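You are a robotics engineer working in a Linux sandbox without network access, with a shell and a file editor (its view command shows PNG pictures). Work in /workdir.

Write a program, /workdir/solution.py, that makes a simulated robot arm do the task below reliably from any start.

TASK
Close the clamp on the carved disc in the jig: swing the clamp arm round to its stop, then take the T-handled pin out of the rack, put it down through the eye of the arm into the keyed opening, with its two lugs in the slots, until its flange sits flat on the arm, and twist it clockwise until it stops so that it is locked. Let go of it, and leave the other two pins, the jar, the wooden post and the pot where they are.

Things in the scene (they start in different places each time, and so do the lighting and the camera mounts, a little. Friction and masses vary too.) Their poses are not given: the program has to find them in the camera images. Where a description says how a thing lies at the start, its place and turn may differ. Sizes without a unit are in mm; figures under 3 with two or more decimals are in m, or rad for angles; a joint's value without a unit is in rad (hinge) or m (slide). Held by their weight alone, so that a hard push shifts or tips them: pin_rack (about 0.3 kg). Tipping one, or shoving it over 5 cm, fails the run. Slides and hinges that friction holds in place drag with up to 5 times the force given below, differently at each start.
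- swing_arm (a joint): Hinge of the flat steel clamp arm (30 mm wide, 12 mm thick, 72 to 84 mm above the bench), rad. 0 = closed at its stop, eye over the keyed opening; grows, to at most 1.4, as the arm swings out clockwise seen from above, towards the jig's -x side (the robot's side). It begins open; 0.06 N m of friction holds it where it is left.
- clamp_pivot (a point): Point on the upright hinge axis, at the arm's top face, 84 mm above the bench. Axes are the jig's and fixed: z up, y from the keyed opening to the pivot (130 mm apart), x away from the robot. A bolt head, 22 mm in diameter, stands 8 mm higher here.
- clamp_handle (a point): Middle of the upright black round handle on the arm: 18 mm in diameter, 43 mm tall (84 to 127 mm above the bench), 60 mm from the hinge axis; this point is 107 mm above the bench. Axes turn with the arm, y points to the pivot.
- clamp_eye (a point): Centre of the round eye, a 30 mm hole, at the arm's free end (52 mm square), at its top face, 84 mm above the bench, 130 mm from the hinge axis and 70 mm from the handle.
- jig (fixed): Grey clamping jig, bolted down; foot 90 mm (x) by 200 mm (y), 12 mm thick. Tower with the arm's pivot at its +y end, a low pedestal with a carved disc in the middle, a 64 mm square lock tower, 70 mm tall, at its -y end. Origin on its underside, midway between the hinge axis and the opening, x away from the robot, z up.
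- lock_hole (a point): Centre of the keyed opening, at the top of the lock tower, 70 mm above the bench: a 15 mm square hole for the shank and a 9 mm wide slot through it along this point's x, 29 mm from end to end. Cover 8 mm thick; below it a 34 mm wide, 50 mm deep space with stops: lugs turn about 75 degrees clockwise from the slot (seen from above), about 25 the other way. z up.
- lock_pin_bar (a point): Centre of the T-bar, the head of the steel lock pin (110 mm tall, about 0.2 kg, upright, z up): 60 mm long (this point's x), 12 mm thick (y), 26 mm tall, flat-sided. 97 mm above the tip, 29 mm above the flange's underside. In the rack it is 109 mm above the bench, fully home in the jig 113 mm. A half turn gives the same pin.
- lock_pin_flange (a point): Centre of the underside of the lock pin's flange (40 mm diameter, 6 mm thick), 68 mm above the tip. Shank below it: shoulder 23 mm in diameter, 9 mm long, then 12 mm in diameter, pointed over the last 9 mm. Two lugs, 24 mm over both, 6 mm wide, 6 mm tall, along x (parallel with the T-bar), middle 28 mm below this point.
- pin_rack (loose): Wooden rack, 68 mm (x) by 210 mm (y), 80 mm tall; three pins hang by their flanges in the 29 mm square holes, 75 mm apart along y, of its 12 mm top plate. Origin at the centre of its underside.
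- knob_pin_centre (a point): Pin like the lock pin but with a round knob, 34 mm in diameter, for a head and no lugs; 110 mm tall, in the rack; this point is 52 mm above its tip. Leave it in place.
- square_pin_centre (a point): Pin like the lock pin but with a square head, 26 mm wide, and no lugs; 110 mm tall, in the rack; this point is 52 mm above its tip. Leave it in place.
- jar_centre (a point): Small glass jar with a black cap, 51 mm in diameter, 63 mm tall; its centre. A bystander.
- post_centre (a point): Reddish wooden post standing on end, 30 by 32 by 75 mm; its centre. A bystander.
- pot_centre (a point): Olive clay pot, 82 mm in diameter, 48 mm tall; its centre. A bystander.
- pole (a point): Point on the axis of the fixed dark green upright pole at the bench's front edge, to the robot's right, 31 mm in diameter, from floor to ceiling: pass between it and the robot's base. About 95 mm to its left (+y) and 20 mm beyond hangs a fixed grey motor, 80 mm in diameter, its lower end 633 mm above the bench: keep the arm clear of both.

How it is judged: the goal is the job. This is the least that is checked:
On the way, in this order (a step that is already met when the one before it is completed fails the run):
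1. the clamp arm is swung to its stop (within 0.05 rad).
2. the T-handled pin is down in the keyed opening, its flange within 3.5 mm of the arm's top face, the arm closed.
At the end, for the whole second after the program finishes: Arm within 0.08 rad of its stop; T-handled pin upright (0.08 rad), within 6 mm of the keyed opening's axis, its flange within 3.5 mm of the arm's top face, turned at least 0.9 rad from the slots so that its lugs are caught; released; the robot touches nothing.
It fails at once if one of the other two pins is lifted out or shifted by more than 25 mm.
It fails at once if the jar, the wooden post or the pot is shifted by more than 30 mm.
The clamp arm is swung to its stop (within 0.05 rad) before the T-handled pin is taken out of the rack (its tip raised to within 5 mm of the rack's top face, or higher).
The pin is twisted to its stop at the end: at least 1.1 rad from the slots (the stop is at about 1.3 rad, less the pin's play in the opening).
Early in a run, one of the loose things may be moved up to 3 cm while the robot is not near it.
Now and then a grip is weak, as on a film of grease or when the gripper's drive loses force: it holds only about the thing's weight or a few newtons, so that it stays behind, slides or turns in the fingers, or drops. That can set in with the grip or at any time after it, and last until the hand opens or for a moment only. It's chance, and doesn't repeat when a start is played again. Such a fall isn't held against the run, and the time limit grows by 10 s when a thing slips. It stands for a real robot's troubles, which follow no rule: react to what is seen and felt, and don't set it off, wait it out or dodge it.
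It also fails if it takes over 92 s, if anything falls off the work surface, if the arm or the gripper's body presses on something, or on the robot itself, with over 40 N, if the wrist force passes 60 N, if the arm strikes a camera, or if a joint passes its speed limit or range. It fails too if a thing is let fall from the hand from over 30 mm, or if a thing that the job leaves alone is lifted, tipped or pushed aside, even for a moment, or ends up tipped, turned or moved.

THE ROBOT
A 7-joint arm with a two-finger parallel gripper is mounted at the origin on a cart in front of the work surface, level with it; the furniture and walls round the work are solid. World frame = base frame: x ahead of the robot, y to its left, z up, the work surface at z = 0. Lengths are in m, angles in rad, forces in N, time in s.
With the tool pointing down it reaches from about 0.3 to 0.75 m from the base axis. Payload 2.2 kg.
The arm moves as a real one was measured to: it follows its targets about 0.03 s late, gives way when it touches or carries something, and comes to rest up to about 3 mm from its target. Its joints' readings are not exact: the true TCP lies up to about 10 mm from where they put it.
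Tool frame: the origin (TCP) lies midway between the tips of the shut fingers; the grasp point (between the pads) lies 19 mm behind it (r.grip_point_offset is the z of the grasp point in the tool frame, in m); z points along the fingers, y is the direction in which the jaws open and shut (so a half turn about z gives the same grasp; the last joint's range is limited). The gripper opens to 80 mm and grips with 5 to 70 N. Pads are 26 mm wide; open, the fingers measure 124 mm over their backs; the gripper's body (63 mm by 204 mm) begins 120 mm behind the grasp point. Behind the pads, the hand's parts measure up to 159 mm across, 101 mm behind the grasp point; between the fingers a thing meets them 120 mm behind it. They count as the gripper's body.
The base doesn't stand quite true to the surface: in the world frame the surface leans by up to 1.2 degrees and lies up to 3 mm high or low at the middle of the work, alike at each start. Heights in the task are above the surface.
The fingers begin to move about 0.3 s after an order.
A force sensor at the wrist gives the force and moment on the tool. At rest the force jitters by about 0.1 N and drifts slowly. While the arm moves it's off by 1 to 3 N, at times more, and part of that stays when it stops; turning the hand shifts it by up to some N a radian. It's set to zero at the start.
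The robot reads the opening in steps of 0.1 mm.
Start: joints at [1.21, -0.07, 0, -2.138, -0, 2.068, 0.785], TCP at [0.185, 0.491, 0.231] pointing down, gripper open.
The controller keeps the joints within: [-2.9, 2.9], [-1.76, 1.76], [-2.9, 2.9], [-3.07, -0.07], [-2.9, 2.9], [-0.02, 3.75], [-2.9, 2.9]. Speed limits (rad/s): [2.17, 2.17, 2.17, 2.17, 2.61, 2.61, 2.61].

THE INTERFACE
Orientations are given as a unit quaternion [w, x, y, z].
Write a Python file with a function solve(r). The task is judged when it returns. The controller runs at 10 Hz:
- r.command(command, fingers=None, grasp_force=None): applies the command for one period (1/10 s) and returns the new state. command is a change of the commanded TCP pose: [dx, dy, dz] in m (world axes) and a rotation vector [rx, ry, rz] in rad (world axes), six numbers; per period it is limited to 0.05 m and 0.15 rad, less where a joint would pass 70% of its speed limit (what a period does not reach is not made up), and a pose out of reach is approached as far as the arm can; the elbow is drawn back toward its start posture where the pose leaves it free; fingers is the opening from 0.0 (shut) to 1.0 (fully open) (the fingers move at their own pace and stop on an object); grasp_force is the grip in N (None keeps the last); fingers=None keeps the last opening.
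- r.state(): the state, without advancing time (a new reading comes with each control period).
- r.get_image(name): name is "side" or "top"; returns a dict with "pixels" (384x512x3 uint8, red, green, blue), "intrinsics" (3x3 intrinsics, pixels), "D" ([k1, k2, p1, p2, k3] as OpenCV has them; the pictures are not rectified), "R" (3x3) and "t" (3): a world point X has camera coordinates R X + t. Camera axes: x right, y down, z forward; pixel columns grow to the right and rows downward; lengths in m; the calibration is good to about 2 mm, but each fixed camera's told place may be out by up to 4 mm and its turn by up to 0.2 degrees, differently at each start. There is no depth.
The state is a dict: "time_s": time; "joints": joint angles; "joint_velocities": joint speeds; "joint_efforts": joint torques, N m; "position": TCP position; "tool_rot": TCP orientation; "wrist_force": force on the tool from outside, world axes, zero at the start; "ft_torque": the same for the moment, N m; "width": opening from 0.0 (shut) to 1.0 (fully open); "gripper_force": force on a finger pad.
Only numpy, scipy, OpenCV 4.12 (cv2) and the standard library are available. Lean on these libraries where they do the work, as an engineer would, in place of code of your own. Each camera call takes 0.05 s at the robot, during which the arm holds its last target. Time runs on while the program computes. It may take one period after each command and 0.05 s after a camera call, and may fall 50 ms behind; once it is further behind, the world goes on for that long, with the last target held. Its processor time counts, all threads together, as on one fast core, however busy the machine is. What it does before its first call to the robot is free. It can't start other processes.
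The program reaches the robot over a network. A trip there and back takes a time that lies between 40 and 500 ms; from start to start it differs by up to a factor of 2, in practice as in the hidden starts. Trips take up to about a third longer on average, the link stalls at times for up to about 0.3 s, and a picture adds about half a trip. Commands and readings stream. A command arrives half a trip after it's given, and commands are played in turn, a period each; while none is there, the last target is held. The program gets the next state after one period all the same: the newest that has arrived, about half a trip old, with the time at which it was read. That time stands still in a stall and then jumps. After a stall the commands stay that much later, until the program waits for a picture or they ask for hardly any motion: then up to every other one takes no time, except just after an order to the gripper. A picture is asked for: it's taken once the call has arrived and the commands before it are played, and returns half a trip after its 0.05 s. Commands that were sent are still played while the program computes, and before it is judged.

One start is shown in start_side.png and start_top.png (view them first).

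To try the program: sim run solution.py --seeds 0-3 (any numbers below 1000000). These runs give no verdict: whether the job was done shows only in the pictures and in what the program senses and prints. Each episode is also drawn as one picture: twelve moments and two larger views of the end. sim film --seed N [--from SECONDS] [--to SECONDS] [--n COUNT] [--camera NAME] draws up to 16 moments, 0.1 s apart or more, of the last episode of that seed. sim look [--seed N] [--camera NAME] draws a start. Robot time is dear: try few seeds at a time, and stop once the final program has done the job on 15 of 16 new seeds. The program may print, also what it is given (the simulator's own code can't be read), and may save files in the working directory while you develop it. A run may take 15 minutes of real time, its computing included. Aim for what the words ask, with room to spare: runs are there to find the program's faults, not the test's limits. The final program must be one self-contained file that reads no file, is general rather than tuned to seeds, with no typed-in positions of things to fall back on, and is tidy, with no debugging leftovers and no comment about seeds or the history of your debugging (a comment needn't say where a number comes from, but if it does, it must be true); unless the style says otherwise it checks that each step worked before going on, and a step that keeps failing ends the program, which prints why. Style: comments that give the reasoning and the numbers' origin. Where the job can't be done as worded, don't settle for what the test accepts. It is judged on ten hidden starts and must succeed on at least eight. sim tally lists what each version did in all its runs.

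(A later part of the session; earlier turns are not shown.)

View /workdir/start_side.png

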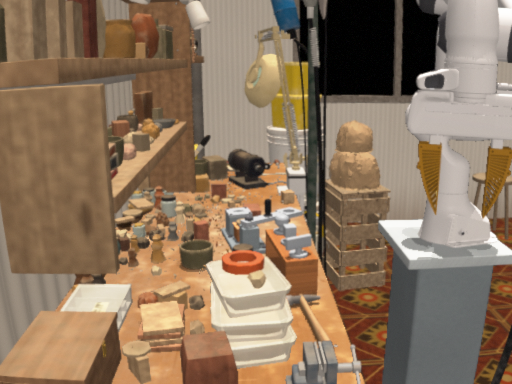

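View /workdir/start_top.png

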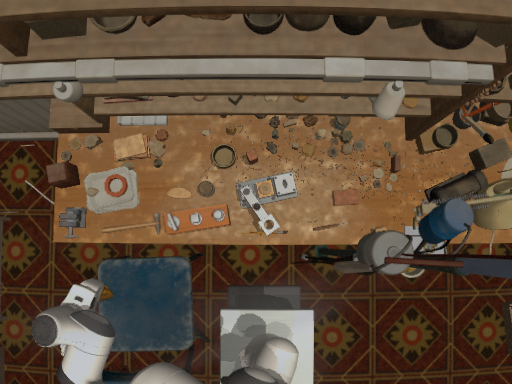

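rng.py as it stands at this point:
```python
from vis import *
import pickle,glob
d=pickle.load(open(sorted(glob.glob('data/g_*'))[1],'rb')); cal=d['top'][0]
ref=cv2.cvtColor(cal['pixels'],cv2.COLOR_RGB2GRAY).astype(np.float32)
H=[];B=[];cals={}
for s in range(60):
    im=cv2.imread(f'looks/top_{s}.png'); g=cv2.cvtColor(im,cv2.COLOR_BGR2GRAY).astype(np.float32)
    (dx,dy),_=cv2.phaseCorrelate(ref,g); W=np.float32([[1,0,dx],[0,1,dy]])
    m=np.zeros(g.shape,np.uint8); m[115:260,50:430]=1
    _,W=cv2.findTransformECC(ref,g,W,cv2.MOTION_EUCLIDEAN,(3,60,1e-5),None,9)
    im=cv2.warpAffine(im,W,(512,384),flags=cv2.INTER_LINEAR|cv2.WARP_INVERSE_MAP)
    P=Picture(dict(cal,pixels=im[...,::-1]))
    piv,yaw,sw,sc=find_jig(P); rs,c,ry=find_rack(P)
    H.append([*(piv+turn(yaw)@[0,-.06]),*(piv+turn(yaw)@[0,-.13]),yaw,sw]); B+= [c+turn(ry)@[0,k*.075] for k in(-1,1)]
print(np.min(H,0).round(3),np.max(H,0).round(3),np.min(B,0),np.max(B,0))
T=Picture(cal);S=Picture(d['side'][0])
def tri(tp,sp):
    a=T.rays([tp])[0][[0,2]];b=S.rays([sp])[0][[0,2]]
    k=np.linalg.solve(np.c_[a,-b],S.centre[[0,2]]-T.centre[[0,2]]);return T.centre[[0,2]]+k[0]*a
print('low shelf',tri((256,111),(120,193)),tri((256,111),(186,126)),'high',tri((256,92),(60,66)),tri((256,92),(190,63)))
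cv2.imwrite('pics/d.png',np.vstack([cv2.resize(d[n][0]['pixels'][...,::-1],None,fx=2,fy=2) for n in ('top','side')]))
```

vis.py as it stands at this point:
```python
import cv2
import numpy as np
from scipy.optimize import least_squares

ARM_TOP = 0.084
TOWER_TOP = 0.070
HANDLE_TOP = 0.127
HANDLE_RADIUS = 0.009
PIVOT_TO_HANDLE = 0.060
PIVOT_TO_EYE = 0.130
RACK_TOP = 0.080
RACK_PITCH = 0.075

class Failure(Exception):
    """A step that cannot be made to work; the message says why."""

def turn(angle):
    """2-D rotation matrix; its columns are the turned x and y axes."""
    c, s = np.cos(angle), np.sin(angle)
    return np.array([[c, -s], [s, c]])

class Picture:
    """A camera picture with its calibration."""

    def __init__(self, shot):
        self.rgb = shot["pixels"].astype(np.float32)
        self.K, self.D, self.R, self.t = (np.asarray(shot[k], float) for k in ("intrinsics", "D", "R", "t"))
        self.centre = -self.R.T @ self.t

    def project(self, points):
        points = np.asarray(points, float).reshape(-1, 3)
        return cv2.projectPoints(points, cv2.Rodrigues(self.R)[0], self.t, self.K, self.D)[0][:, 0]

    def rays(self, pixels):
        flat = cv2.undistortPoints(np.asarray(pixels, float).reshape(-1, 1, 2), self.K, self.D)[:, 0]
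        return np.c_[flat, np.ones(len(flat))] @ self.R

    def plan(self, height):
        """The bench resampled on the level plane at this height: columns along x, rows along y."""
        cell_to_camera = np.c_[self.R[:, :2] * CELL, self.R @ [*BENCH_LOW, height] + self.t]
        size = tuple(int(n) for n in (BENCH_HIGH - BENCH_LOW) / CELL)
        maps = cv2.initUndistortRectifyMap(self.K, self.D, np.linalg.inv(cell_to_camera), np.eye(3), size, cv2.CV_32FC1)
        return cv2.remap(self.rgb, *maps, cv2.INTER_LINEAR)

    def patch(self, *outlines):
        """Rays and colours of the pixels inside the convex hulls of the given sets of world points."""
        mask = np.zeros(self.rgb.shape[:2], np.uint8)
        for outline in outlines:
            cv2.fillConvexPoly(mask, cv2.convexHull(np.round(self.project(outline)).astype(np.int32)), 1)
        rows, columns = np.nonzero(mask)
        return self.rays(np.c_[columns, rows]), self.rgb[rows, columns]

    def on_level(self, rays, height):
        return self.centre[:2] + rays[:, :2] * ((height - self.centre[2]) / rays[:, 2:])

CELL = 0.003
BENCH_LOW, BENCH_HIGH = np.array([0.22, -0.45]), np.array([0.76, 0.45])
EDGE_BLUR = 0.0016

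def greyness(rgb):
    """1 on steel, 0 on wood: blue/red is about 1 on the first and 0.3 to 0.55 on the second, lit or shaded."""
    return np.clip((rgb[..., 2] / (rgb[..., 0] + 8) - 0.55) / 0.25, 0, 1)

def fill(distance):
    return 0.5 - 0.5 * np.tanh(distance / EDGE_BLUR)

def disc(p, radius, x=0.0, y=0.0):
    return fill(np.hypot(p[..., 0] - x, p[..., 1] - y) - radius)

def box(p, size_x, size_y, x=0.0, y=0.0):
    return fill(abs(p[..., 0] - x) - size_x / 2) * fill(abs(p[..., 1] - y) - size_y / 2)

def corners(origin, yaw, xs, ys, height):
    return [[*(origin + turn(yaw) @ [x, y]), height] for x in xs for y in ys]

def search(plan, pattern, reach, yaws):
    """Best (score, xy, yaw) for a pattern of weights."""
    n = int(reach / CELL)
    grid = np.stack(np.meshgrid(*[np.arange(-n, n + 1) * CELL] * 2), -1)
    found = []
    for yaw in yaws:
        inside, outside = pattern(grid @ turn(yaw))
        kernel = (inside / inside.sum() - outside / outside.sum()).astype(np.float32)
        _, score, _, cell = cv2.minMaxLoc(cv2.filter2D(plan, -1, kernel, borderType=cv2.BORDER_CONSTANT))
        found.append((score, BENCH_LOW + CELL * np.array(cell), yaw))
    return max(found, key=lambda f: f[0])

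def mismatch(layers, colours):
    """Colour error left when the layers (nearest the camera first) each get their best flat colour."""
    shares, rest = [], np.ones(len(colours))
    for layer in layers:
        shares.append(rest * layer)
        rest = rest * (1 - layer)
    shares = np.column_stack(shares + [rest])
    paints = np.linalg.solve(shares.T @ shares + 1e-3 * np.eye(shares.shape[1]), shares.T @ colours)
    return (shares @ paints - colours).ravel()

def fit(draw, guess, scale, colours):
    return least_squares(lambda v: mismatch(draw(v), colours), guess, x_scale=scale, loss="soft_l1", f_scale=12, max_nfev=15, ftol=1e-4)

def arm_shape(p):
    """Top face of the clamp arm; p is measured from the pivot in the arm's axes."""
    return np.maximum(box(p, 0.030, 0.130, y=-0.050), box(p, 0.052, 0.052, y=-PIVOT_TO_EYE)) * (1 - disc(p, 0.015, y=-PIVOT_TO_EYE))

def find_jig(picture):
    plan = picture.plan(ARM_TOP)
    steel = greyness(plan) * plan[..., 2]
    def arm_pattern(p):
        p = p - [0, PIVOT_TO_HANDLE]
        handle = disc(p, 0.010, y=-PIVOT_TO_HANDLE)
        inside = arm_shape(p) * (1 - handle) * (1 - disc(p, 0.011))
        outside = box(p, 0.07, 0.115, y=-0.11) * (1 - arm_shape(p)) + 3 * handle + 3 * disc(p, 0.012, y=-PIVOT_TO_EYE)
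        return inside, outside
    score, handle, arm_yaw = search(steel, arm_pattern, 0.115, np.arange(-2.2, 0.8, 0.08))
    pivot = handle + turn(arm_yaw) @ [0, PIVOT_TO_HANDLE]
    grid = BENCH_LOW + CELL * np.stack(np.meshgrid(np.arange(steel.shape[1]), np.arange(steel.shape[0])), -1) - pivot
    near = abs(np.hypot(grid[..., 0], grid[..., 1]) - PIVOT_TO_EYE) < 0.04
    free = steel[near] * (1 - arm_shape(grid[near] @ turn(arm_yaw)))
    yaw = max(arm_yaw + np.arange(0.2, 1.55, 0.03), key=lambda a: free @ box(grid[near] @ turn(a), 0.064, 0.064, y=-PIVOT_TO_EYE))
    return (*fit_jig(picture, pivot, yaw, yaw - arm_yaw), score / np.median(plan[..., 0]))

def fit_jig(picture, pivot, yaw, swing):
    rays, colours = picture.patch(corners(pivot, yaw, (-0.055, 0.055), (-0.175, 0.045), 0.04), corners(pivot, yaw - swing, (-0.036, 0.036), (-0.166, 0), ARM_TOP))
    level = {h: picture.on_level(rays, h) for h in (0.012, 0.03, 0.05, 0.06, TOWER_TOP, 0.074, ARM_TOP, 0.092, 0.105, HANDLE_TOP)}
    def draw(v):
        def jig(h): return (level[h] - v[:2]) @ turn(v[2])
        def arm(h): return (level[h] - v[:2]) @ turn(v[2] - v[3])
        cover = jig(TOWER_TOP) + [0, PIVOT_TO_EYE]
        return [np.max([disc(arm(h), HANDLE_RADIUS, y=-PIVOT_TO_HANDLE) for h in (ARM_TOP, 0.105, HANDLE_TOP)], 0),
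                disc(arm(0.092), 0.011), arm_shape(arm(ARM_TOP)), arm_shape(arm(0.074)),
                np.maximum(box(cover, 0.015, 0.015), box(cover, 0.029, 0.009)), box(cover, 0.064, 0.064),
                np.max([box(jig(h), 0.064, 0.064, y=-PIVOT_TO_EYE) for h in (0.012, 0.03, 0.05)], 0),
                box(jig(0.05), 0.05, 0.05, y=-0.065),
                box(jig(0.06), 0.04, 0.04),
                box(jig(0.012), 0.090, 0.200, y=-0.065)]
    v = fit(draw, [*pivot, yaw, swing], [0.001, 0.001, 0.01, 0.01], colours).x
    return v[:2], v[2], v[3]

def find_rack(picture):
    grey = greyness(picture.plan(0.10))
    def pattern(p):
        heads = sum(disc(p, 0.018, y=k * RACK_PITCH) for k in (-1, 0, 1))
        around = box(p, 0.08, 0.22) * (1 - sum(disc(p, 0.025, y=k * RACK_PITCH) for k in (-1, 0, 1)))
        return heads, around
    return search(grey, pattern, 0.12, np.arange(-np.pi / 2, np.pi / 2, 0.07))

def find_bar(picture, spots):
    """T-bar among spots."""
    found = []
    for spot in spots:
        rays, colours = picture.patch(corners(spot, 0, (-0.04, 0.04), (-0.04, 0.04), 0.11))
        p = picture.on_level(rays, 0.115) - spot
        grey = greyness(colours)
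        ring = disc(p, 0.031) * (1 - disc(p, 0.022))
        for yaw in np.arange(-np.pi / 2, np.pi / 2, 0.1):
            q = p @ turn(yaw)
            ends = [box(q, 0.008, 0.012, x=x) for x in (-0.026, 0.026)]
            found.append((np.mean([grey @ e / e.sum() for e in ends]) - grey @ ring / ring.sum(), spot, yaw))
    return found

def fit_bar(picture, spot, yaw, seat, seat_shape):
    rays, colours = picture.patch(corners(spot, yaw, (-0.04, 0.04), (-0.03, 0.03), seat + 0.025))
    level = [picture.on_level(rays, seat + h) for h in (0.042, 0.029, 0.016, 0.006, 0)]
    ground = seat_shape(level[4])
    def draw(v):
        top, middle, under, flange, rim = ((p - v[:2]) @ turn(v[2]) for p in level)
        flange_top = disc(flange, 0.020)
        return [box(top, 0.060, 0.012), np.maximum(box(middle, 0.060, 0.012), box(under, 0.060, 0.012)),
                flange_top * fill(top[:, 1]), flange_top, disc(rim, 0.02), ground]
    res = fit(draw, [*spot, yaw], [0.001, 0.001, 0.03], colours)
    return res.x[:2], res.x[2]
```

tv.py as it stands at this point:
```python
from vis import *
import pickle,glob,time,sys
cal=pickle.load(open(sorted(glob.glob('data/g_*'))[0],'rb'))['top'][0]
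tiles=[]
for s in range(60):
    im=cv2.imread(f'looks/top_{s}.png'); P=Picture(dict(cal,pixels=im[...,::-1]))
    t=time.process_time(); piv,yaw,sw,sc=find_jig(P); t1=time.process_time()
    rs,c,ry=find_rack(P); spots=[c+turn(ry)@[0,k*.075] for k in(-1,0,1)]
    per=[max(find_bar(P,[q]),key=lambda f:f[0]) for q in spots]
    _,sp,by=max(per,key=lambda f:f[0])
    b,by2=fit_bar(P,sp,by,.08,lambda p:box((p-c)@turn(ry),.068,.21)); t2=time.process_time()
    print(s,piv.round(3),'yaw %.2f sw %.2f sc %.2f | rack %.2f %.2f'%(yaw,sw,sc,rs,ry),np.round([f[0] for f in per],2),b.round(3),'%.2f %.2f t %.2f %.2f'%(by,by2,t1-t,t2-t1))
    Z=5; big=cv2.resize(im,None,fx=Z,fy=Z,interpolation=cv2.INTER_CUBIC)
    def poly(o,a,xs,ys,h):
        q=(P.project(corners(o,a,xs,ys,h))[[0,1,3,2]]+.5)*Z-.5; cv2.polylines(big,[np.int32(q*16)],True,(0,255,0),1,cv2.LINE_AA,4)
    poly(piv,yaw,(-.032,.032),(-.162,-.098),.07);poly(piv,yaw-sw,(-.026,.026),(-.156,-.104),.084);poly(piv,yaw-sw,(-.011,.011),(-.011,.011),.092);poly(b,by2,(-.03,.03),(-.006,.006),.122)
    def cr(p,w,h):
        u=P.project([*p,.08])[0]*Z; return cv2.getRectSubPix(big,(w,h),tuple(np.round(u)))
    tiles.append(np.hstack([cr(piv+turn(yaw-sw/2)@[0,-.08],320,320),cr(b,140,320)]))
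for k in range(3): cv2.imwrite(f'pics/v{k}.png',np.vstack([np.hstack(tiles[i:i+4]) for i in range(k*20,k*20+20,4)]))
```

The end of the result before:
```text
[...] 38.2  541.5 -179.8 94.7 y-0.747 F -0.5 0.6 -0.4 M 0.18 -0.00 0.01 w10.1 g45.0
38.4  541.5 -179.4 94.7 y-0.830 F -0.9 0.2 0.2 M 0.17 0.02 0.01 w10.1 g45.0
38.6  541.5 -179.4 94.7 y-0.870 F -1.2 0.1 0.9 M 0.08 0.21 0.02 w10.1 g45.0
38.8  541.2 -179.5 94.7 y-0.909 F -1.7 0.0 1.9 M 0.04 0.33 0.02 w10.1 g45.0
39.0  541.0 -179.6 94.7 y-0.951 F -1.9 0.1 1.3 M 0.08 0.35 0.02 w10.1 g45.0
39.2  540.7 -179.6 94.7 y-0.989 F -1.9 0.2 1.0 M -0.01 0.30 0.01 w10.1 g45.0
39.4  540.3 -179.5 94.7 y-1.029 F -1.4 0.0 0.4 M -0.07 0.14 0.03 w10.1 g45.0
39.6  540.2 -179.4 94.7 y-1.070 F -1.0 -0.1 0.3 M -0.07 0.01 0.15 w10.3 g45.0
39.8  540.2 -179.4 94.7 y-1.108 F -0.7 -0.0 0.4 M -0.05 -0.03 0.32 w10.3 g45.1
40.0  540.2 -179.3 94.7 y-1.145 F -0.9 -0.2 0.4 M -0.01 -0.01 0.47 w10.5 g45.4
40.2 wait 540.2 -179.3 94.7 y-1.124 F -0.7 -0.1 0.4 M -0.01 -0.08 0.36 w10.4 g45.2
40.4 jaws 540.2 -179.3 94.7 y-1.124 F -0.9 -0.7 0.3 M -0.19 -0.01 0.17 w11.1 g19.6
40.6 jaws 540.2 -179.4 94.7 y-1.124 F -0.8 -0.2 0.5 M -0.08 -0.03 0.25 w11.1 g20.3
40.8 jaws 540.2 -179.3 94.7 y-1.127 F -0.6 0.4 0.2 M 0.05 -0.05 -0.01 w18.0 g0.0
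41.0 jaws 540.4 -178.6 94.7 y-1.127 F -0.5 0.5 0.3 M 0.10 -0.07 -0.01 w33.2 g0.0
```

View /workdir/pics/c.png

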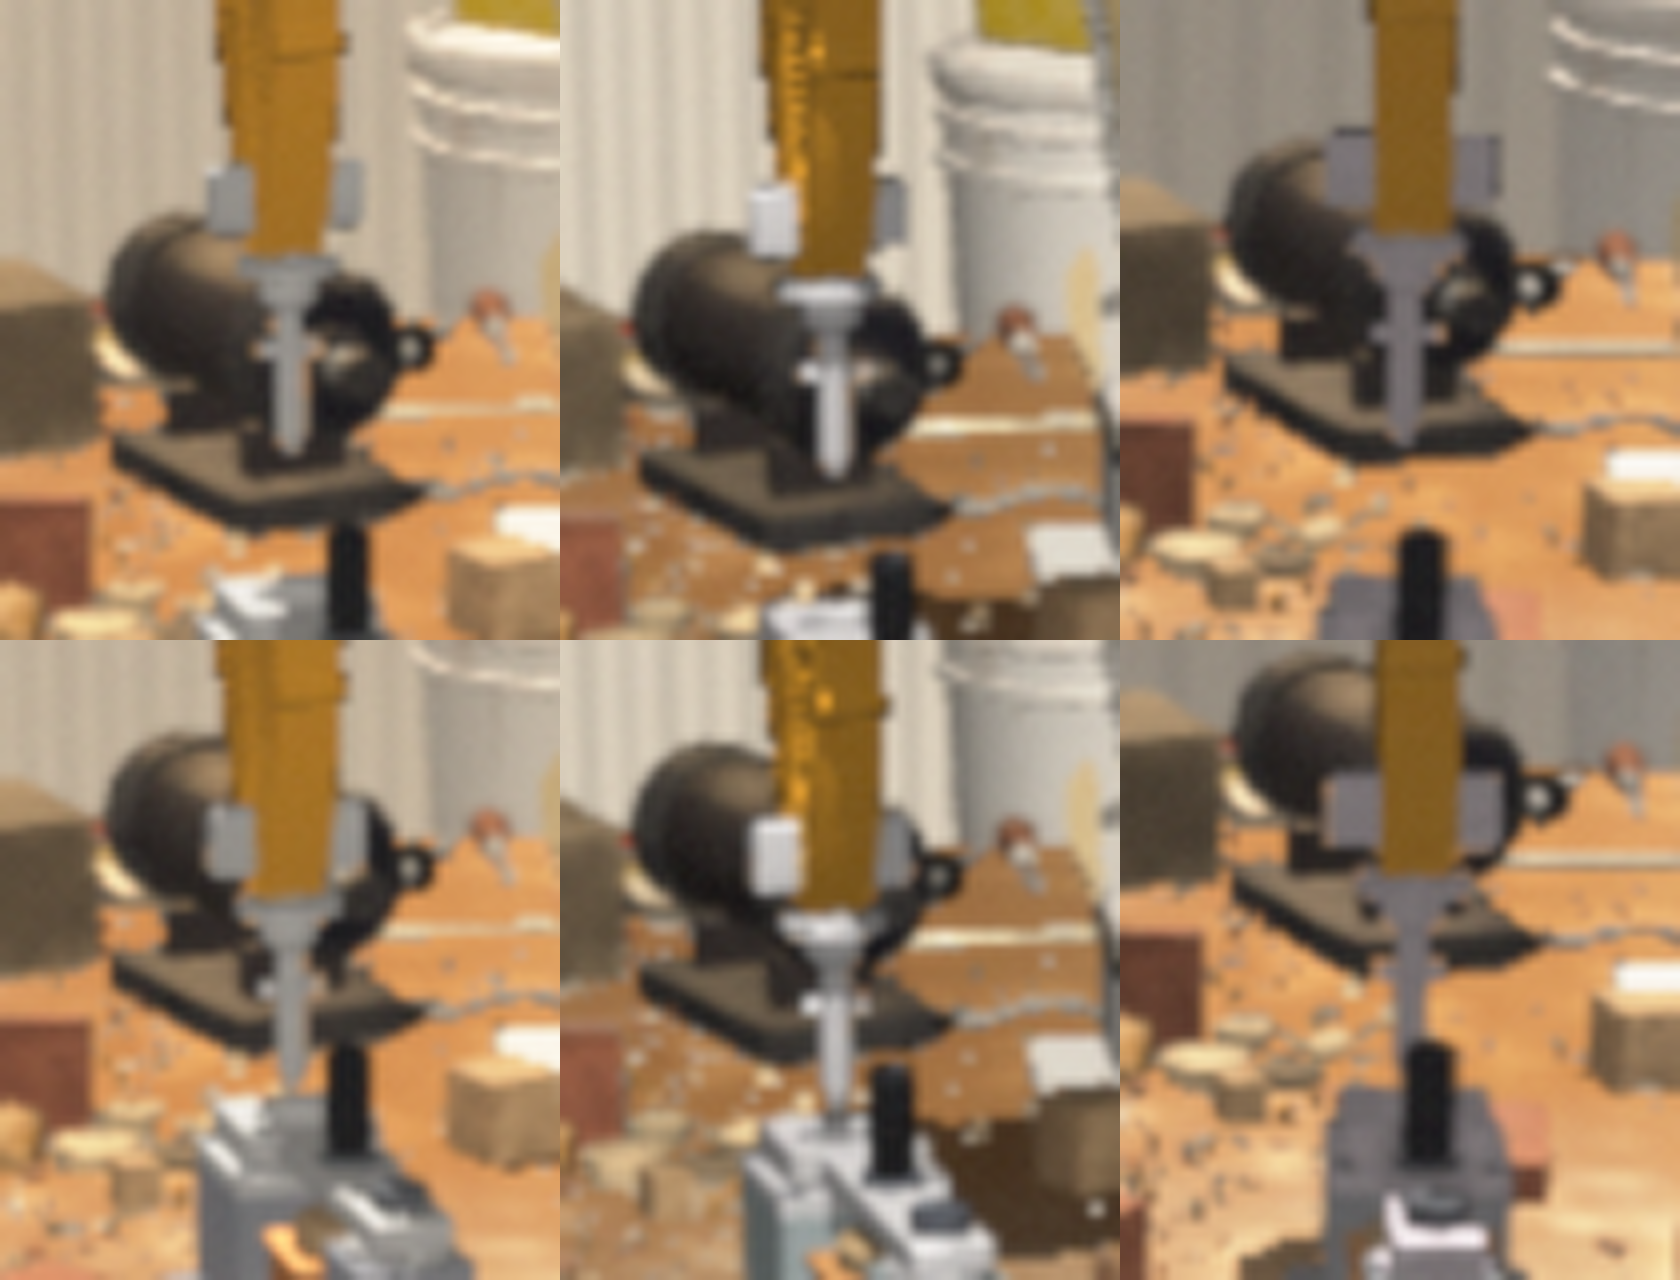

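```bash
cd /workdir; cat >> rng.py <<'E'
H=np.array(H);B=np.array(B).reshape(-1,2,2)
for name,v in [('hole x',H[:,2]),('-hole y',-H[:,3]),('az-yaw',np.arctan2(H[:,3],H[:,2])-H[:,4])]:
    i=np.argsort(-v)[:7]; print(name,list(zip(i.tolist(),v[i].round(3).tolist())))
E
OMP_NUM_THREADS=1 python3 rng.py | tail -3
python3 - <<'E'
import pickle,cv2,numpy as np
from vis import *
rows=[]
for s in (2,3):
    log,ims=pickle.load(open(f'data/s{s}.pkl','rb'))
    t=[]
    for n,box_ in (('top',(200,70,430,290)),('side',(100,0,330,220))):
        im=[i for i in ims if i[0]==n][0][3]; P=Picture(im); Z=4
        big=cv2.resize(im['pixels'][...,::-1],None,fx=Z,fy=Z,interpolation=cv2.INTER_CUBIC)
        pts=[[.749,y,.285] for y in np.arange(-.7,.6,.05)]+[[.737,y,.485] for y in np.arange(-.7,.6,.05)]+[[.33+.04*np.cos(a),-.205+.04*np.sin(a),.633] for a in np.arange(0,6.3,.4)]+[[.31,-.30,z] for z in np.arange(-.7,.8,.05)]
        for u in (P.project(pts)+.5)*Z: cv2.circle(big,tuple(np.int32(u)),2,(0,255,0),-1)
        t.append(big[box_[1]*Z:box_[3]*Z,box_[0]*Z:box_[2]*Z])
    rows.append(np.hstack(t))
cv2.imwrite('pics/c.png',np.vstack(rows))
E
```

View /workdir/pics/c.png

```text
hole x [(46, 0.655), (30, 0.61), (24, 0.605), (8, 0.6), (53, 0.591), (23, 0.59), (5, 0.59)]
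-hole y [(16, 0.241), (19, 0.212), (37, 0.208), (5, 0.201), (9, 0.197), (54, 0.193), (40, 0.185)]
az-yaw [(15, 0.668), (28, 0.666), (0, 0.623), (47, 0.609), (10, 0.527), (59, 0.518), (4, 0.517)]
```

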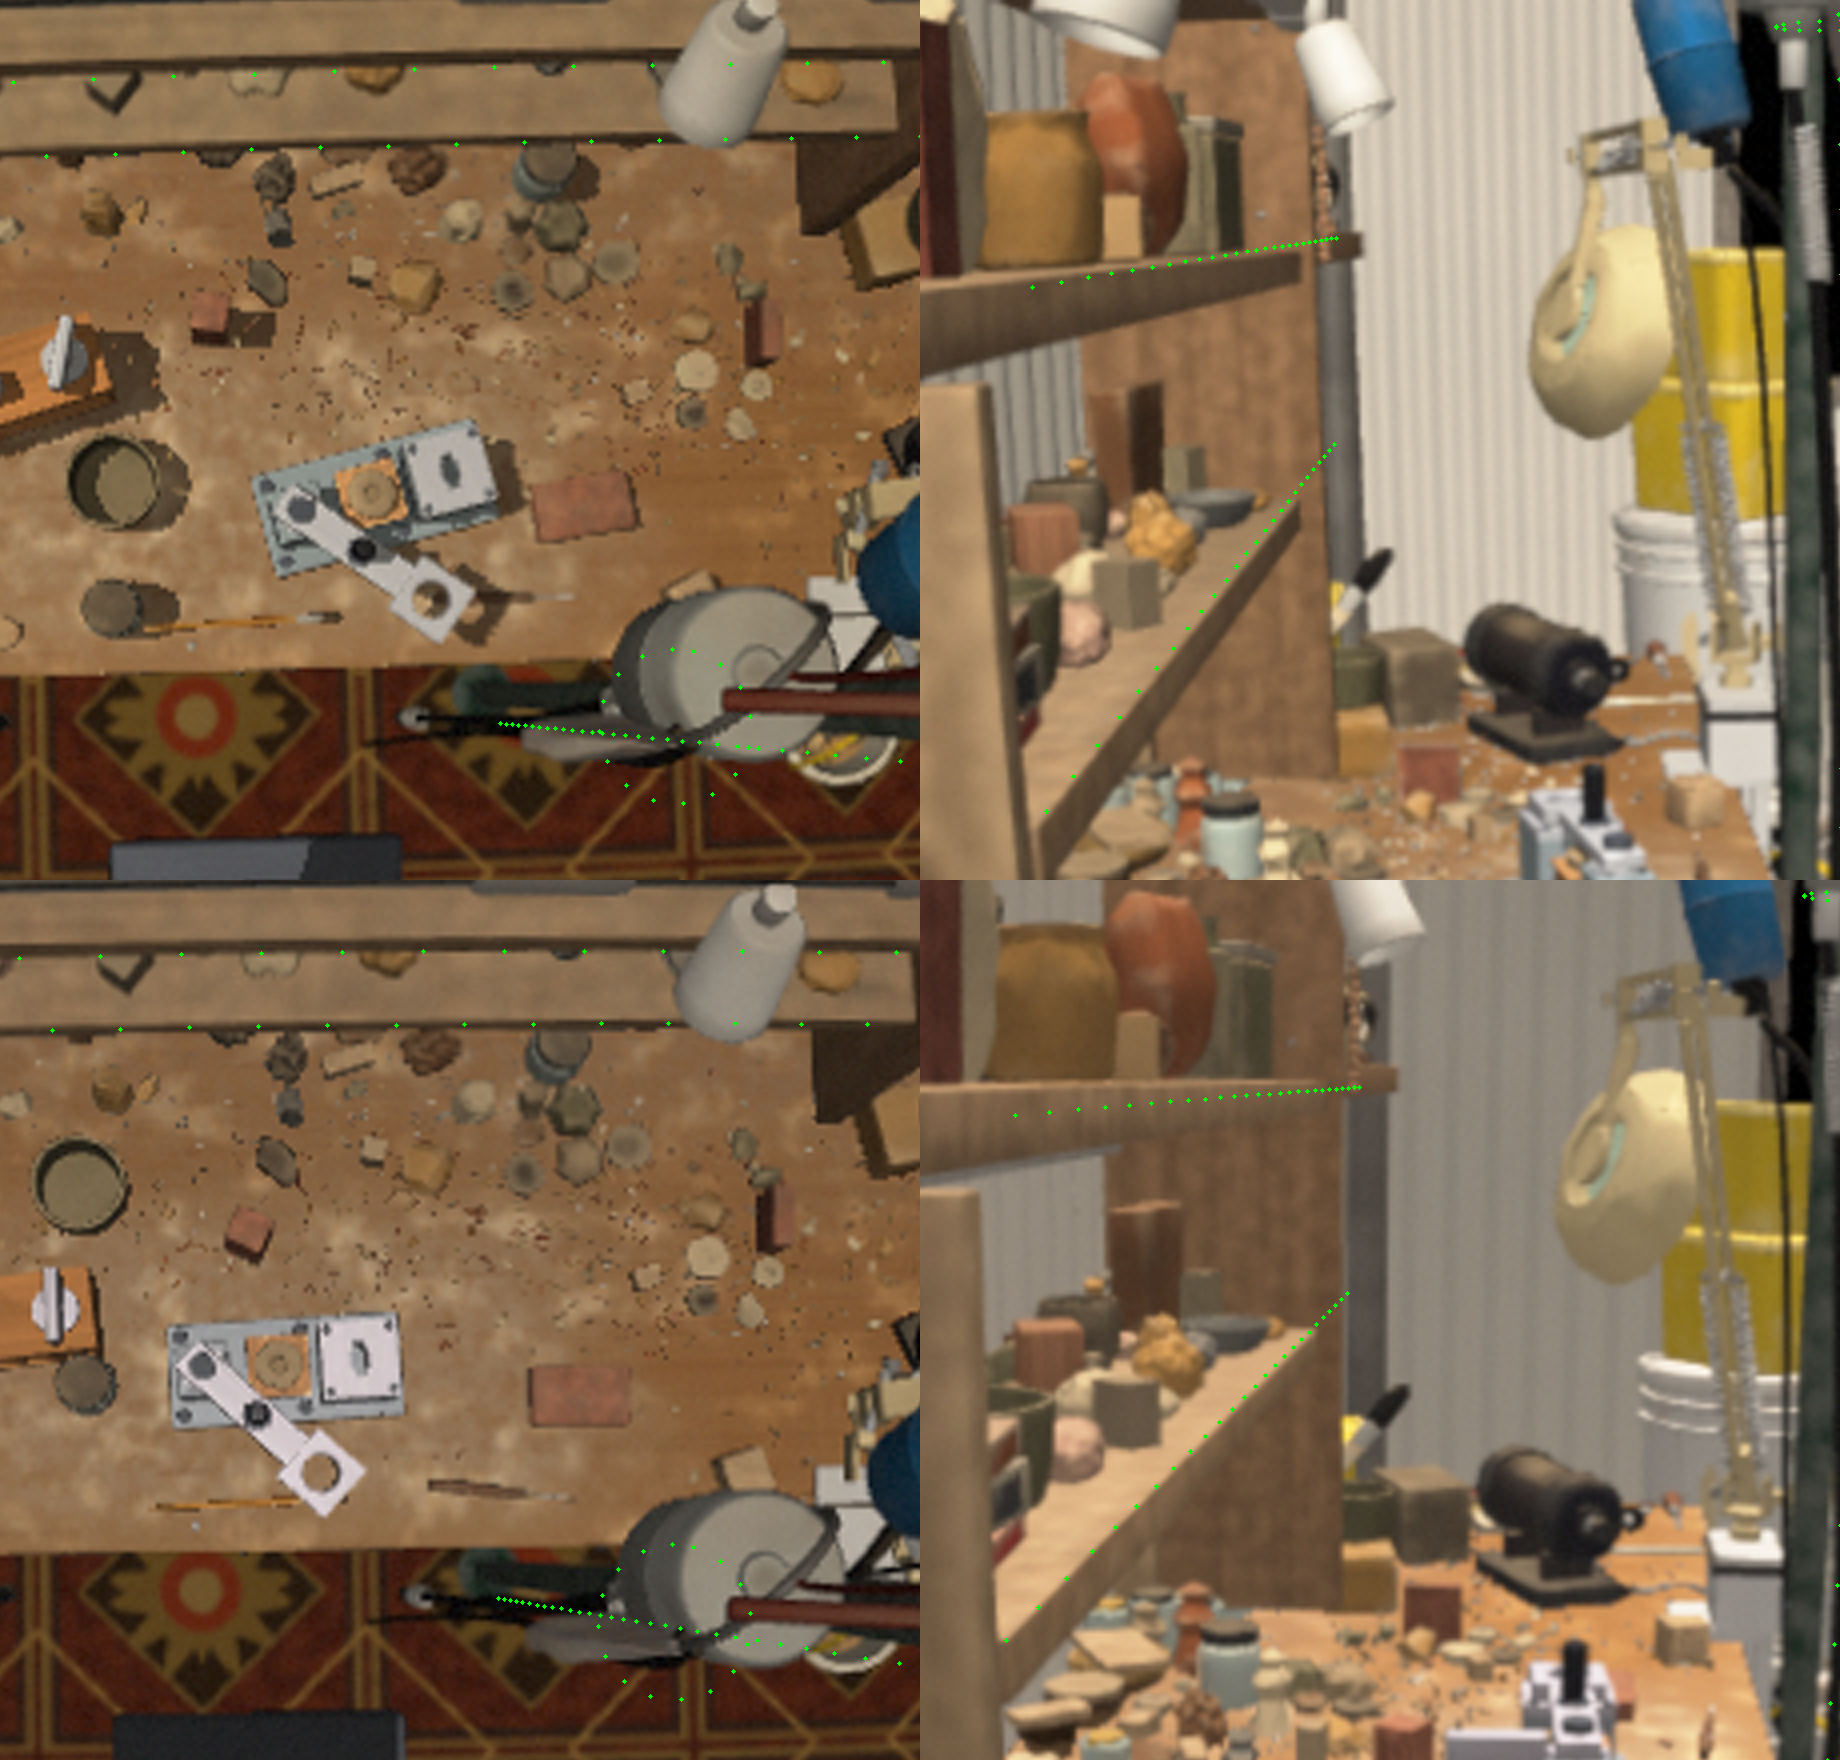

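```bash
cd /workdir; cat > part1.py <<'E'
"""Close the swing clamp and lock it with the T-handled pin.

The top camera gives the places of things relative to each other to about 1 mm, but camera and arm
may disagree by nearly 20 mm (4 mm + 0.2 degrees at 1.5 m + 10 mm), and the pin has only 1.5 mm of
play a side. So the hand measures that disagreement by touch on the clamp's handle while it closes
the clamp, and aims everything afterwards with it. Contacts are made slowly and judged by force.

Units are m, rad, N and s. Sizes of things are from the task description unless marked otherwise.
"""
import cv2
import numpy as np
from scipy.optimize import least_squares
from scipy.spatial.transform import Rotation

UP = np.array([0.0, 0.0, 1.0])

# Jig and rack; heights are above the bench.
TOWER_TOP = 0.070
ARM_TOP = 0.084
HANDLE_TOP = 0.127
HANDLE_RADIUS = 0.009
PIVOT_TO_HANDLE = 0.060
PIVOT_TO_EYE = 0.130
RACK_TOP = 0.080
RACK_HOLES = (-0.075, 0.0, 0.075)

# Lock pin; heights are above its tip.
FLANGE_UNDERSIDE = 0.068
FLANGE_TOP = 0.074
FLANGE_THICKNESS = FLANGE_TOP - FLANGE_UNDERSIDE


class Setback(Exception):
    """A step did not work; the message says what was seen or felt."""


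def turn(angle):
    """2-D rotation matrix; `points @ turn(angle)` gives the points in the turned axes."""
    c, s = np.cos(angle), np.sin(angle)
    return np.array([[c, -s], [s, c]])


def at(xy, height):
    return np.array([xy[0], xy[1], height])


def x_axis(yaw):
    return np.array([np.cos(yaw), np.sin(yaw), 0.0])


def y_axis(yaw):
    return x_axis(yaw + np.pi / 2)


def nearest_half_turn(angle, reference):
    """The pin and the grasp are the same after a half turn: pick the version nearest the reference."""
    return angle + np.pi * round((reference - angle) / np.pi)


# ---------------------------------------------------------------------------------------- seeing

EDGE_BLUR = 0.0016  # half of the 3.2 mm that a pixel of the top camera covers


class Picture:
    """A camera picture with its calibration."""

    def __init__(self, shot):
        self.rgb = shot["pixels"].astype(np.float32)
        self.K, self.D, self.R, self.t = (np.asarray(shot[k], float) for k in ("intrinsics", "D", "R", "t"))
        self.centre = -self.R.T @ self.t

    def project(self, points):
        points = np.asarray(points, float).reshape(-1, 3)
        return cv2.projectPoints(points, cv2.Rodrigues(self.R)[0], self.t, self.K, self.D)[0][:, 0]

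    def flatten(self, corner, column_step, row_step, size):
        """The picture resampled on a grid that lies on a plane of the world."""
        grid_to_camera = np.c_[self.R @ column_step, self.R @ row_step, self.R @ corner + self.t]
        maps = cv2.initUndistortRectifyMap(self.K, self.D, np.linalg.inv(grid_to_camera), np.eye(3),
                                           size, cv2.CV_32FC1)
        return cv2.remap(self.rgb, *maps, cv2.INTER_LINEAR)

    def patch(self, *outlines):
        """Rays and colours of the pixels inside the convex hulls of the given sets of world points."""
        mask = np.zeros(self.rgb.shape[:2], np.uint8)
        for outline in outlines:
            cv2.fillConvexPoly(mask, cv2.convexHull(np.round(self.project(outline)).astype(np.int32)), 1)
        rows, columns = np.nonzero(mask)
        flat = cv2.undistortPoints(np.c_[columns, rows].astype(float)[:, None], self.K, self.D)[:, 0]
        return np.c_[flat, np.ones(len(flat))] @ self.R, self.rgb[rows, columns]

    def on_level(self, rays, height):
        """Where the rays meet the level plane at this height."""
        return self.centre[:2] + rays[:, :2] * ((height - self.centre[2]) / rays[:, 2:])


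# The plan is the bench within the arm's reach, seen from above, at about one cell a pixel.
PLAN_CELL = 0.003
PLAN_CORNER = np.array([0.28, -0.42])
PLAN_SIZE = (160, 290)
PLAN_GRID = PLAN_CORNER + PLAN_CELL * np.stack(np.meshgrid(*map(np.arange, PLAN_SIZE)), -1)


def plan(picture, height):
    return picture.flatten(at(PLAN_CORNER, height), PLAN_CELL * x_axis(0), PLAN_CELL * y_axis(0), PLAN_SIZE)


def greyness(rgb):
    """1 on steel, 0 on wood: in the pictures blue/red is near 1 on one and about 0.4 on the other."""
    return np.clip((rgb[..., 2] / (rgb[..., 0] + 8) - 0.55) / 0.25, 0, 1)


def fill(distance):
    """Share of a pixel that a shape covers, from the pixel's signed distance to the shape's edge."""
    return 0.5 - 0.5 * np.tanh(distance / EDGE_BLUR)


def disc(p, radius, y=0.0):
    return fill(np.hypot(p[..., 0], p[..., 1] - y) - radius)


def box(p, size_x, size_y, y=0.0):
    return fill(abs(p[..., 0]) - size_x / 2) * fill(abs(p[..., 1] - y) - size_y / 2)


def union(*shapes):
    return np.max(shapes, axis=0)


def corners(origin, yaw, xs, ys, height):
    return [at(origin + turn(yaw) @ [x, y], height) for x in xs for y in ys]


def search(image, cell, pattern, radius, angles):
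    """Slide and turn a pattern over an image; return the best score, place (from the corner) and angle.

    The pattern gives weights for an inside and an outside; the score is the difference of their means.
    """
    n = int(radius / cell)
    grid = np.stack(np.meshgrid(*[np.arange(-n, n + 1) * cell] * 2), -1)
    inside, outside = pattern(grid)
    kernel = (inside / inside.sum() - outside / outside.sum()).astype(np.float32)
    found = []
    for angle in angles:
        turned = cv2.warpAffine(kernel, cv2.getRotationMatrix2D((n, n), -np.degrees(angle), 1), kernel.shape)
        _, score, _, place = cv2.minMaxLoc(cv2.filter2D(image, -1, turned, borderType=cv2.BORDER_CONSTANT))
        found.append((score, cell * np.array(place), angle))
    return max(found, key=lambda match: match[0])


def fit(draw, guess, scale, colours):
    """Adjust a pose until its drawing matches the pixels, to a fraction of a pixel.

    The drawing is a list of layers, nearest first. Each is given the flat colour that suits it best,
    so neither the paint nor the lighting need be known. The robust loss plays down shadows and screws.
    """
    def mismatch(pose):
        shares, rest = [], np.ones(len(colours))
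        for layer in draw(pose):
            shares.append(rest * layer)
            rest = rest * (1 - layer)
        shares = np.column_stack(shares + [rest])
        paints = np.linalg.solve(shares.T @ shares + 1e-3 * np.eye(shares.shape[1]), shares.T @ colours)
        return (shares @ paints - colours).ravel()

    return least_squares(mismatch, guess, x_scale=scale, loss="soft_l1", f_scale=12, max_nfev=15, ftol=1e-4)


def arm_shape(p):
    """Top face of the clamp arm; p is measured from the pivot in the arm's axes."""
    plate = union(box(p, 0.030, 0.130, y=-0.050), box(p, 0.052, 0.052, y=-PIVOT_TO_EYE))
    return plate * (1 - disc(p, 0.015, y=-PIVOT_TO_EYE))


def find_jig(picture):
    """Pivot, yaw of the jig and opening angle of its arm, in a top picture with the arm open."""
    rgb = plan(picture, ARM_TOP)
    steel = greyness(rgb) * rgb[..., 2] / np.median(rgb[..., 0])

    def pattern(from_handle):
        p = from_handle - [0, PIVOT_TO_HANDLE]
        handle, eye = disc(from_handle, 0.010), disc(p, 0.012, y=-PIVOT_TO_EYE)
        bright = arm_shape(p) * (1 - handle) * (1 - disc(p, 0.011))
        return bright, box(p, 0.070, 0.115, y=-0.110) * (1 - arm_shape(p)) + 3 * (handle + eye)

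    score, handle, arm_yaw = search(steel, PLAN_CELL, pattern, 0.12, np.arange(-2.4, 1.0, 0.08))
    if score < 0.5:  # the arm scored 0.8 to 1.2 in trial pictures
        raise Setback("the clamp arm is not to be seen")
    pivot = PLAN_CORNER + handle + turn(arm_yaw) @ [0, PIVOT_TO_HANDLE]

    # The lock tower is the other bright square on the circle that the eye sweeps.
    near = abs(np.linalg.norm(PLAN_GRID - pivot, axis=-1) - PIVOT_TO_EYE) < 0.04
    p = PLAN_GRID[near] - pivot
    not_arm = steel[near] * (1 - arm_shape(p @ turn(arm_yaw)))
    swing = max(np.arange(0.2, 1.55, 0.03),
                key=lambda a: not_arm @ box(p @ turn(arm_yaw + a), 0.064, 0.064, y=-PIVOT_TO_EYE))
    return fit_jig(picture, pivot, arm_yaw + swing, swing)


def fit_jig(picture, pivot, yaw, swing):
    """Refine the pivot, yaw and opening angle. Upright walls are drawn as a few level slices."""
    rays, colours = picture.patch(corners(pivot, yaw, (-0.055, 0.055), (-0.175, 0.045), 0.04),
                                  corners(pivot, yaw - swing, (-0.036, 0.036), (-0.166, 0), ARM_TOP))

    def draw(pose):
        def jig(height):
            return (picture.on_level(rays, height) - pose[:2]) @ turn(pose[2])

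        def arm(height):
            return jig(height) @ turn(-pose[3])

        cover = jig(TOWER_TOP) + [0, PIVOT_TO_EYE]
        return [union(*(disc(arm(h), HANDLE_RADIUS, y=-PIVOT_TO_HANDLE) for h in (ARM_TOP, 0.105, HANDLE_TOP))),
                disc(arm(0.092), 0.011),  # bolt head
                arm_shape(arm(ARM_TOP)),
                arm_shape(arm(0.074)),
                union(box(cover, 0.015, 0.015), box(cover, 0.029, 0.009)),  # keyed opening
                box(cover, 0.064, 0.064),
                union(*(box(jig(h), 0.064, 0.064, y=-PIVOT_TO_EYE) for h in (0.012, 0.03, 0.05))),
                box(jig(0.05), 0.05, 0.05, y=-0.065),  # pedestal, sized by eye
                box(jig(0.06), 0.04, 0.04),  # pivot tower, sized by eye
                box(jig(0.012), 0.090, 0.200, y=-0.065)]  # foot

    pose = fit(draw, [*pivot, yaw, swing], [0.001, 0.001, 0.01, 0.01], colours).x
    return pose[:2], pose[2], pose[3]


def find_swing(picture, pivot, yaw):
    """Opening angle of the arm of a known jig, starting from the darkest place on the black handle's arc."""
    brightness = cv2.blur(plan(picture, 0.115).sum(axis=-1), (5, 5))

    def brightness_at(swing):
        handle = pivot - PIVOT_TO_HANDLE * y_axis(yaw - swing)[:2]
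        column, row = np.round((handle - PLAN_CORNER) / PLAN_CELL).astype(int)
        return brightness[row, column]

    return fit_jig(picture, pivot, yaw, min(np.arange(0, 1.45, 0.04), key=brightness_at))[2]


def fit_pin(picture, spot, yaws, seat_height, seat_shape):
    """Axis and bar yaw of the lock pin whose flange lies near the spot, from the best of the starting yaws."""
    rays, colours = picture.patch(corners(spot, 0, (-0.037, 0.037), (-0.037, 0.037), seat_height + 0.025))
    levels = [picture.on_level(rays, seat_height + h) for h in (0.042, 0.029, 0.016, FLANGE_THICKNESS, 0)]
    seat = seat_shape(levels[-1])

    def draw(pose):
        bar_top, bar_middle, bar_bottom, flange, rim = ((p - pose[:2]) @ turn(pose[2]) for p in levels)
        return [box(bar_top, 0.060, 0.012),
                union(box(bar_middle, 0.060, 0.012), box(bar_bottom, 0.060, 0.012)),
                disc(flange, 0.020) * fill(bar_top[:, 1]),  # the bar may shade one half of the flange
                disc(flange, 0.020),
                disc(rim, 0.020),
                seat]

    best = min((fit(draw, [*spot, yaw], [0.001, 0.001, 0.03], colours) for yaw in yaws), key=lambda f: f.cost)
    return best.x[:2], best.x[2]


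def find_pin_in_rack(picture):
    """Axis and bar yaw of the lock pin, or None if it is not in the rack."""
    grey = greyness(plan(picture, 0.105))

    def pattern(p):
        heads = sum(disc(p, 0.018, y=y) for y in RACK_HOLES)
        return heads, box(p, 0.08, 0.22) * (1 - sum(disc(p, 0.025, y=y) for y in RACK_HOLES))

    score, centre, rack_yaw = search(grey, PLAN_CELL, pattern, 0.12, np.arange(-np.pi / 2, np.pi / 2, 0.07))
    if score < 0.75:  # three pins scored about 0.9 in trial pictures; two cannot pass 2/3
        return None
    centre = PLAN_CORNER + centre

    # The 60 mm bar makes the longest grey blob: the other heads lie within their 40 mm flanges.
    blobs = []
    for y in RACK_HOLES:
        hole = centre + turn(rack_yaw) @ [0, y]
        mask = (grey > 0.4) & (np.linalg.norm(PLAN_GRID - hole, axis=-1) < 0.037)
        outlines, _ = cv2.findContours(mask.astype(np.uint8), cv2.RETR_EXTERNAL, cv2.CHAIN_APPROX_NONE)
        outline = max(outlines, key=cv2.contourArea)[:, 0]
        chords = (outline[:, None] - outline).reshape(-1, 2) * PLAN_CELL
        blobs.append((chords[np.argmax(np.linalg.norm(chords, axis=1))], hole))
    chord, hole = max(blobs, key=lambda blob: np.linalg.norm(blob[0]))
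    yaw = np.arctan2(chord[1], chord[0])  # the chord may be either diagonal of the bar, 0.2 rad off its axis
    return fit_pin(picture, hole, (yaw - 0.15, yaw + 0.15), RACK_TOP,
                   lambda p: box((p - centre) @ turn(rack_yaw), 0.068, 0.210))


def find_pin_in_jig(picture, opening, jig_yaw):
    """Axis and bar yaw of a pin that stands in the jig. It is grey on grey there, so all yaws are tried."""
    return fit_pin(picture, opening, np.arange(0, np.pi, np.pi / 9), ARM_TOP,
                   lambda p: box((p - opening) @ turn(jig_yaw), 0.064, 0.064))


def find_pin_in_hand(picture, backdrop, tcp):
    """How the pin hangs in the upright hand, from a side picture and one of the same view without the hand.

    Returns the level direction across the view, the tip's place from the fingertips (across, up) and the
    pin's tilt (positive with the tip further across), or None if the view is poor. Pin and fingers are
    found in the same picture, so the camera's calibration error cancels.
    """
    cell, size = 0.0015, (110, 150)
    across = np.cross(tcp - picture.centre, UP)
    across /= np.linalg.norm(across)
    now, before = (p.flatten(tcp - 0.082 * across - 0.14 * UP, cell * across, cell * UP, size)
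                   for p in (picture, backdrop))
    changed = np.clip((abs(now - before).max(axis=-1) - 8) / 20, 0, 1)
    amber = np.clip((0.50 - now[..., 2] / (now[..., 0] + 8)) / 0.2, 0, 1)  # blue/red is about 0.2 on the fingers

    def finger_pattern(p):
        return box(p, 0.024, 0.05, y=0.025), box(p, 0.06, 0.07, y=0.015) * (1 - box(p, 0.028, 0.06, y=0.03))

    def pin_pattern(from_middle):
        p = from_middle + [0, 0.04]
        pin = union(box(p, 0.012, 0.070, y=0.038), box(p, 0.023, 0.012, y=0.063), box(p, 0.038, 0.010, y=0.071))
        return pin, union(box(p, 0.036, 0.08, y=0.03), box(p, 0.06, 0.03, y=0.066)) * (1 - pin)

    finger_score, fingertips, _ = search(changed * amber, cell, finger_pattern, 0.06, [0.0])
    pin_score, middle, tilt = search(changed * greyness(now), cell, pin_pattern, 0.06, np.arange(-0.6, 0.61, 0.025))
    print('hand scores %.2f %.2f' % (finger_score, pin_score))  # DEV
    if min(finger_score, pin_score) < 0.35:
        return None
    return across, middle + turn(tilt) @ [0, -0.04] - fingertips, tilt
E
cat > tv2.py <<'E'
from part1 import *
import vis,pickle,glob,time
np.set_printoptions(precision=4,suppress=True)
cal=pickle.load(open(sorted(glob.glob('data/g_*'))[0],'rb'))['top'][0]
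E=[]
for s in range(60):
    sh=dict(cal,pixels=cv2.imread(f'looks/top_{s}.png')[...,::-1]); P=Picture(sh);Q=vis.Picture(sh)
    piv,yaw,sw=find_jig(P); o=vis.find_jig(Q); b,by=find_pin_in_rack(P)
    rs,c,ry=vis.find_rack(Q); _,sp,y0=max(vis.find_bar(Q,[c+turn(ry)@[0,k*.075] for k in(-1,0,1)]),key=lambda f:f[0]); b0,y0=vis.fit_bar(Q,sp,y0,.08,lambda p:box((p-c)@turn(ry),.068,.21))
    E.append([np.linalg.norm(piv-o[0]),yaw-o[1],find_swing(P,piv,yaw)-sw,np.linalg.norm(b-b0),nearest_half_turn(by,y0)-y0])
print(np.abs(E).max(0),np.abs(E).argmax(0))
t=[]
for s in (1,2,3):
    log,ims=pickle.load(open(f'data/s{s}.pkl','rb')); S=[i for i in ims if i[0]=='side']
    for k in (1,2):
        t0=time.process_time(); print(find_pin_in_hand(Picture(S[k][3]),Picture(S[0][3]),S[k][2]['position']),time.process_time()-t0)
    piv,yaw,sw=find_jig(Picture(ims[0][3])); h=piv+turn(yaw)@[0,-.13];t0=time.process_time()
    P=Picture(ims[-1][3]);b,y=find_pin_in_jig(P,h,yaw); print(b-h,(yaw-y)%np.pi,time.process_time()-t0,find_pin_in_rack(P),find_swing(P,piv,yaw))
    t.append(cv2.resize(cv2.getRectSubPix(ims[-1][3]['pixels'],(50,40),tuple(np.round(P.project(at(h,.1))[0])+.5)),None,fx=9,fy=9,interpolation=cv2.INTER_CUBIC))
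cv2.imwrite('pics/c.png',np.hstack(t)[...,::-1])
E
OMP_NUM_THREADS=1 python3 tv2.py
```

View /workdir/pics/c.png

```text
[0.0001 0.0003 0.0024 0.0007 0.0206] [20 20  7 59 11]
hand scores 0.89 0.74
(array([-1.    ,  0.0072,  0.    ]), array([-0.003 , -0.0805]), np.float64(5.551115123125783e-16)) 0.07931249099999604
hand scores 0.88 0.66
(array([-1.    ,  0.0067,  0.    ]), array([-0.0015, -0.079 ]), np.float64(5.551115123125783e-16)) 0.07676139799999504
[-0.001   0.0005] 1.2834401417001036 0.08760251700000055 None 0.003488297644182451
hand scores 0.89 0.74
(array([-0.9999,  0.0139,  0.    ]), array([-0.0015, -0.0805]), np.float64(5.551115123125783e-16)) 0.07737008000000145
hand scores 0.89 0.70
(array([-0.9999,  0.0133,  0.    ]), array([-0.003 , -0.0805]), np.float64(5.551115123125783e-16)) 0.0767096479999978
[-0.      0.0001] 1.2929889614490113 0.09996341699999789 None 0.00149975047641819
hand scores 0.91 0.77
(array([-1.    , -0.0012,  0.    ]), array([-0.0015, -0.0805]), np.float64(5.551115123125783e-16)) 0.07602837700000009
hand scores 0.92 0.65
(array([-1.    , -0.0015,  0.    ]), array([-0.0015, -0.079 ]), np.float64(5.551115123125783e-16)) 0.07488691799999714
[-0.0002 -0.0009] 1.2866667522540423 0.08671922699999612 None 0.006954034137555431
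```

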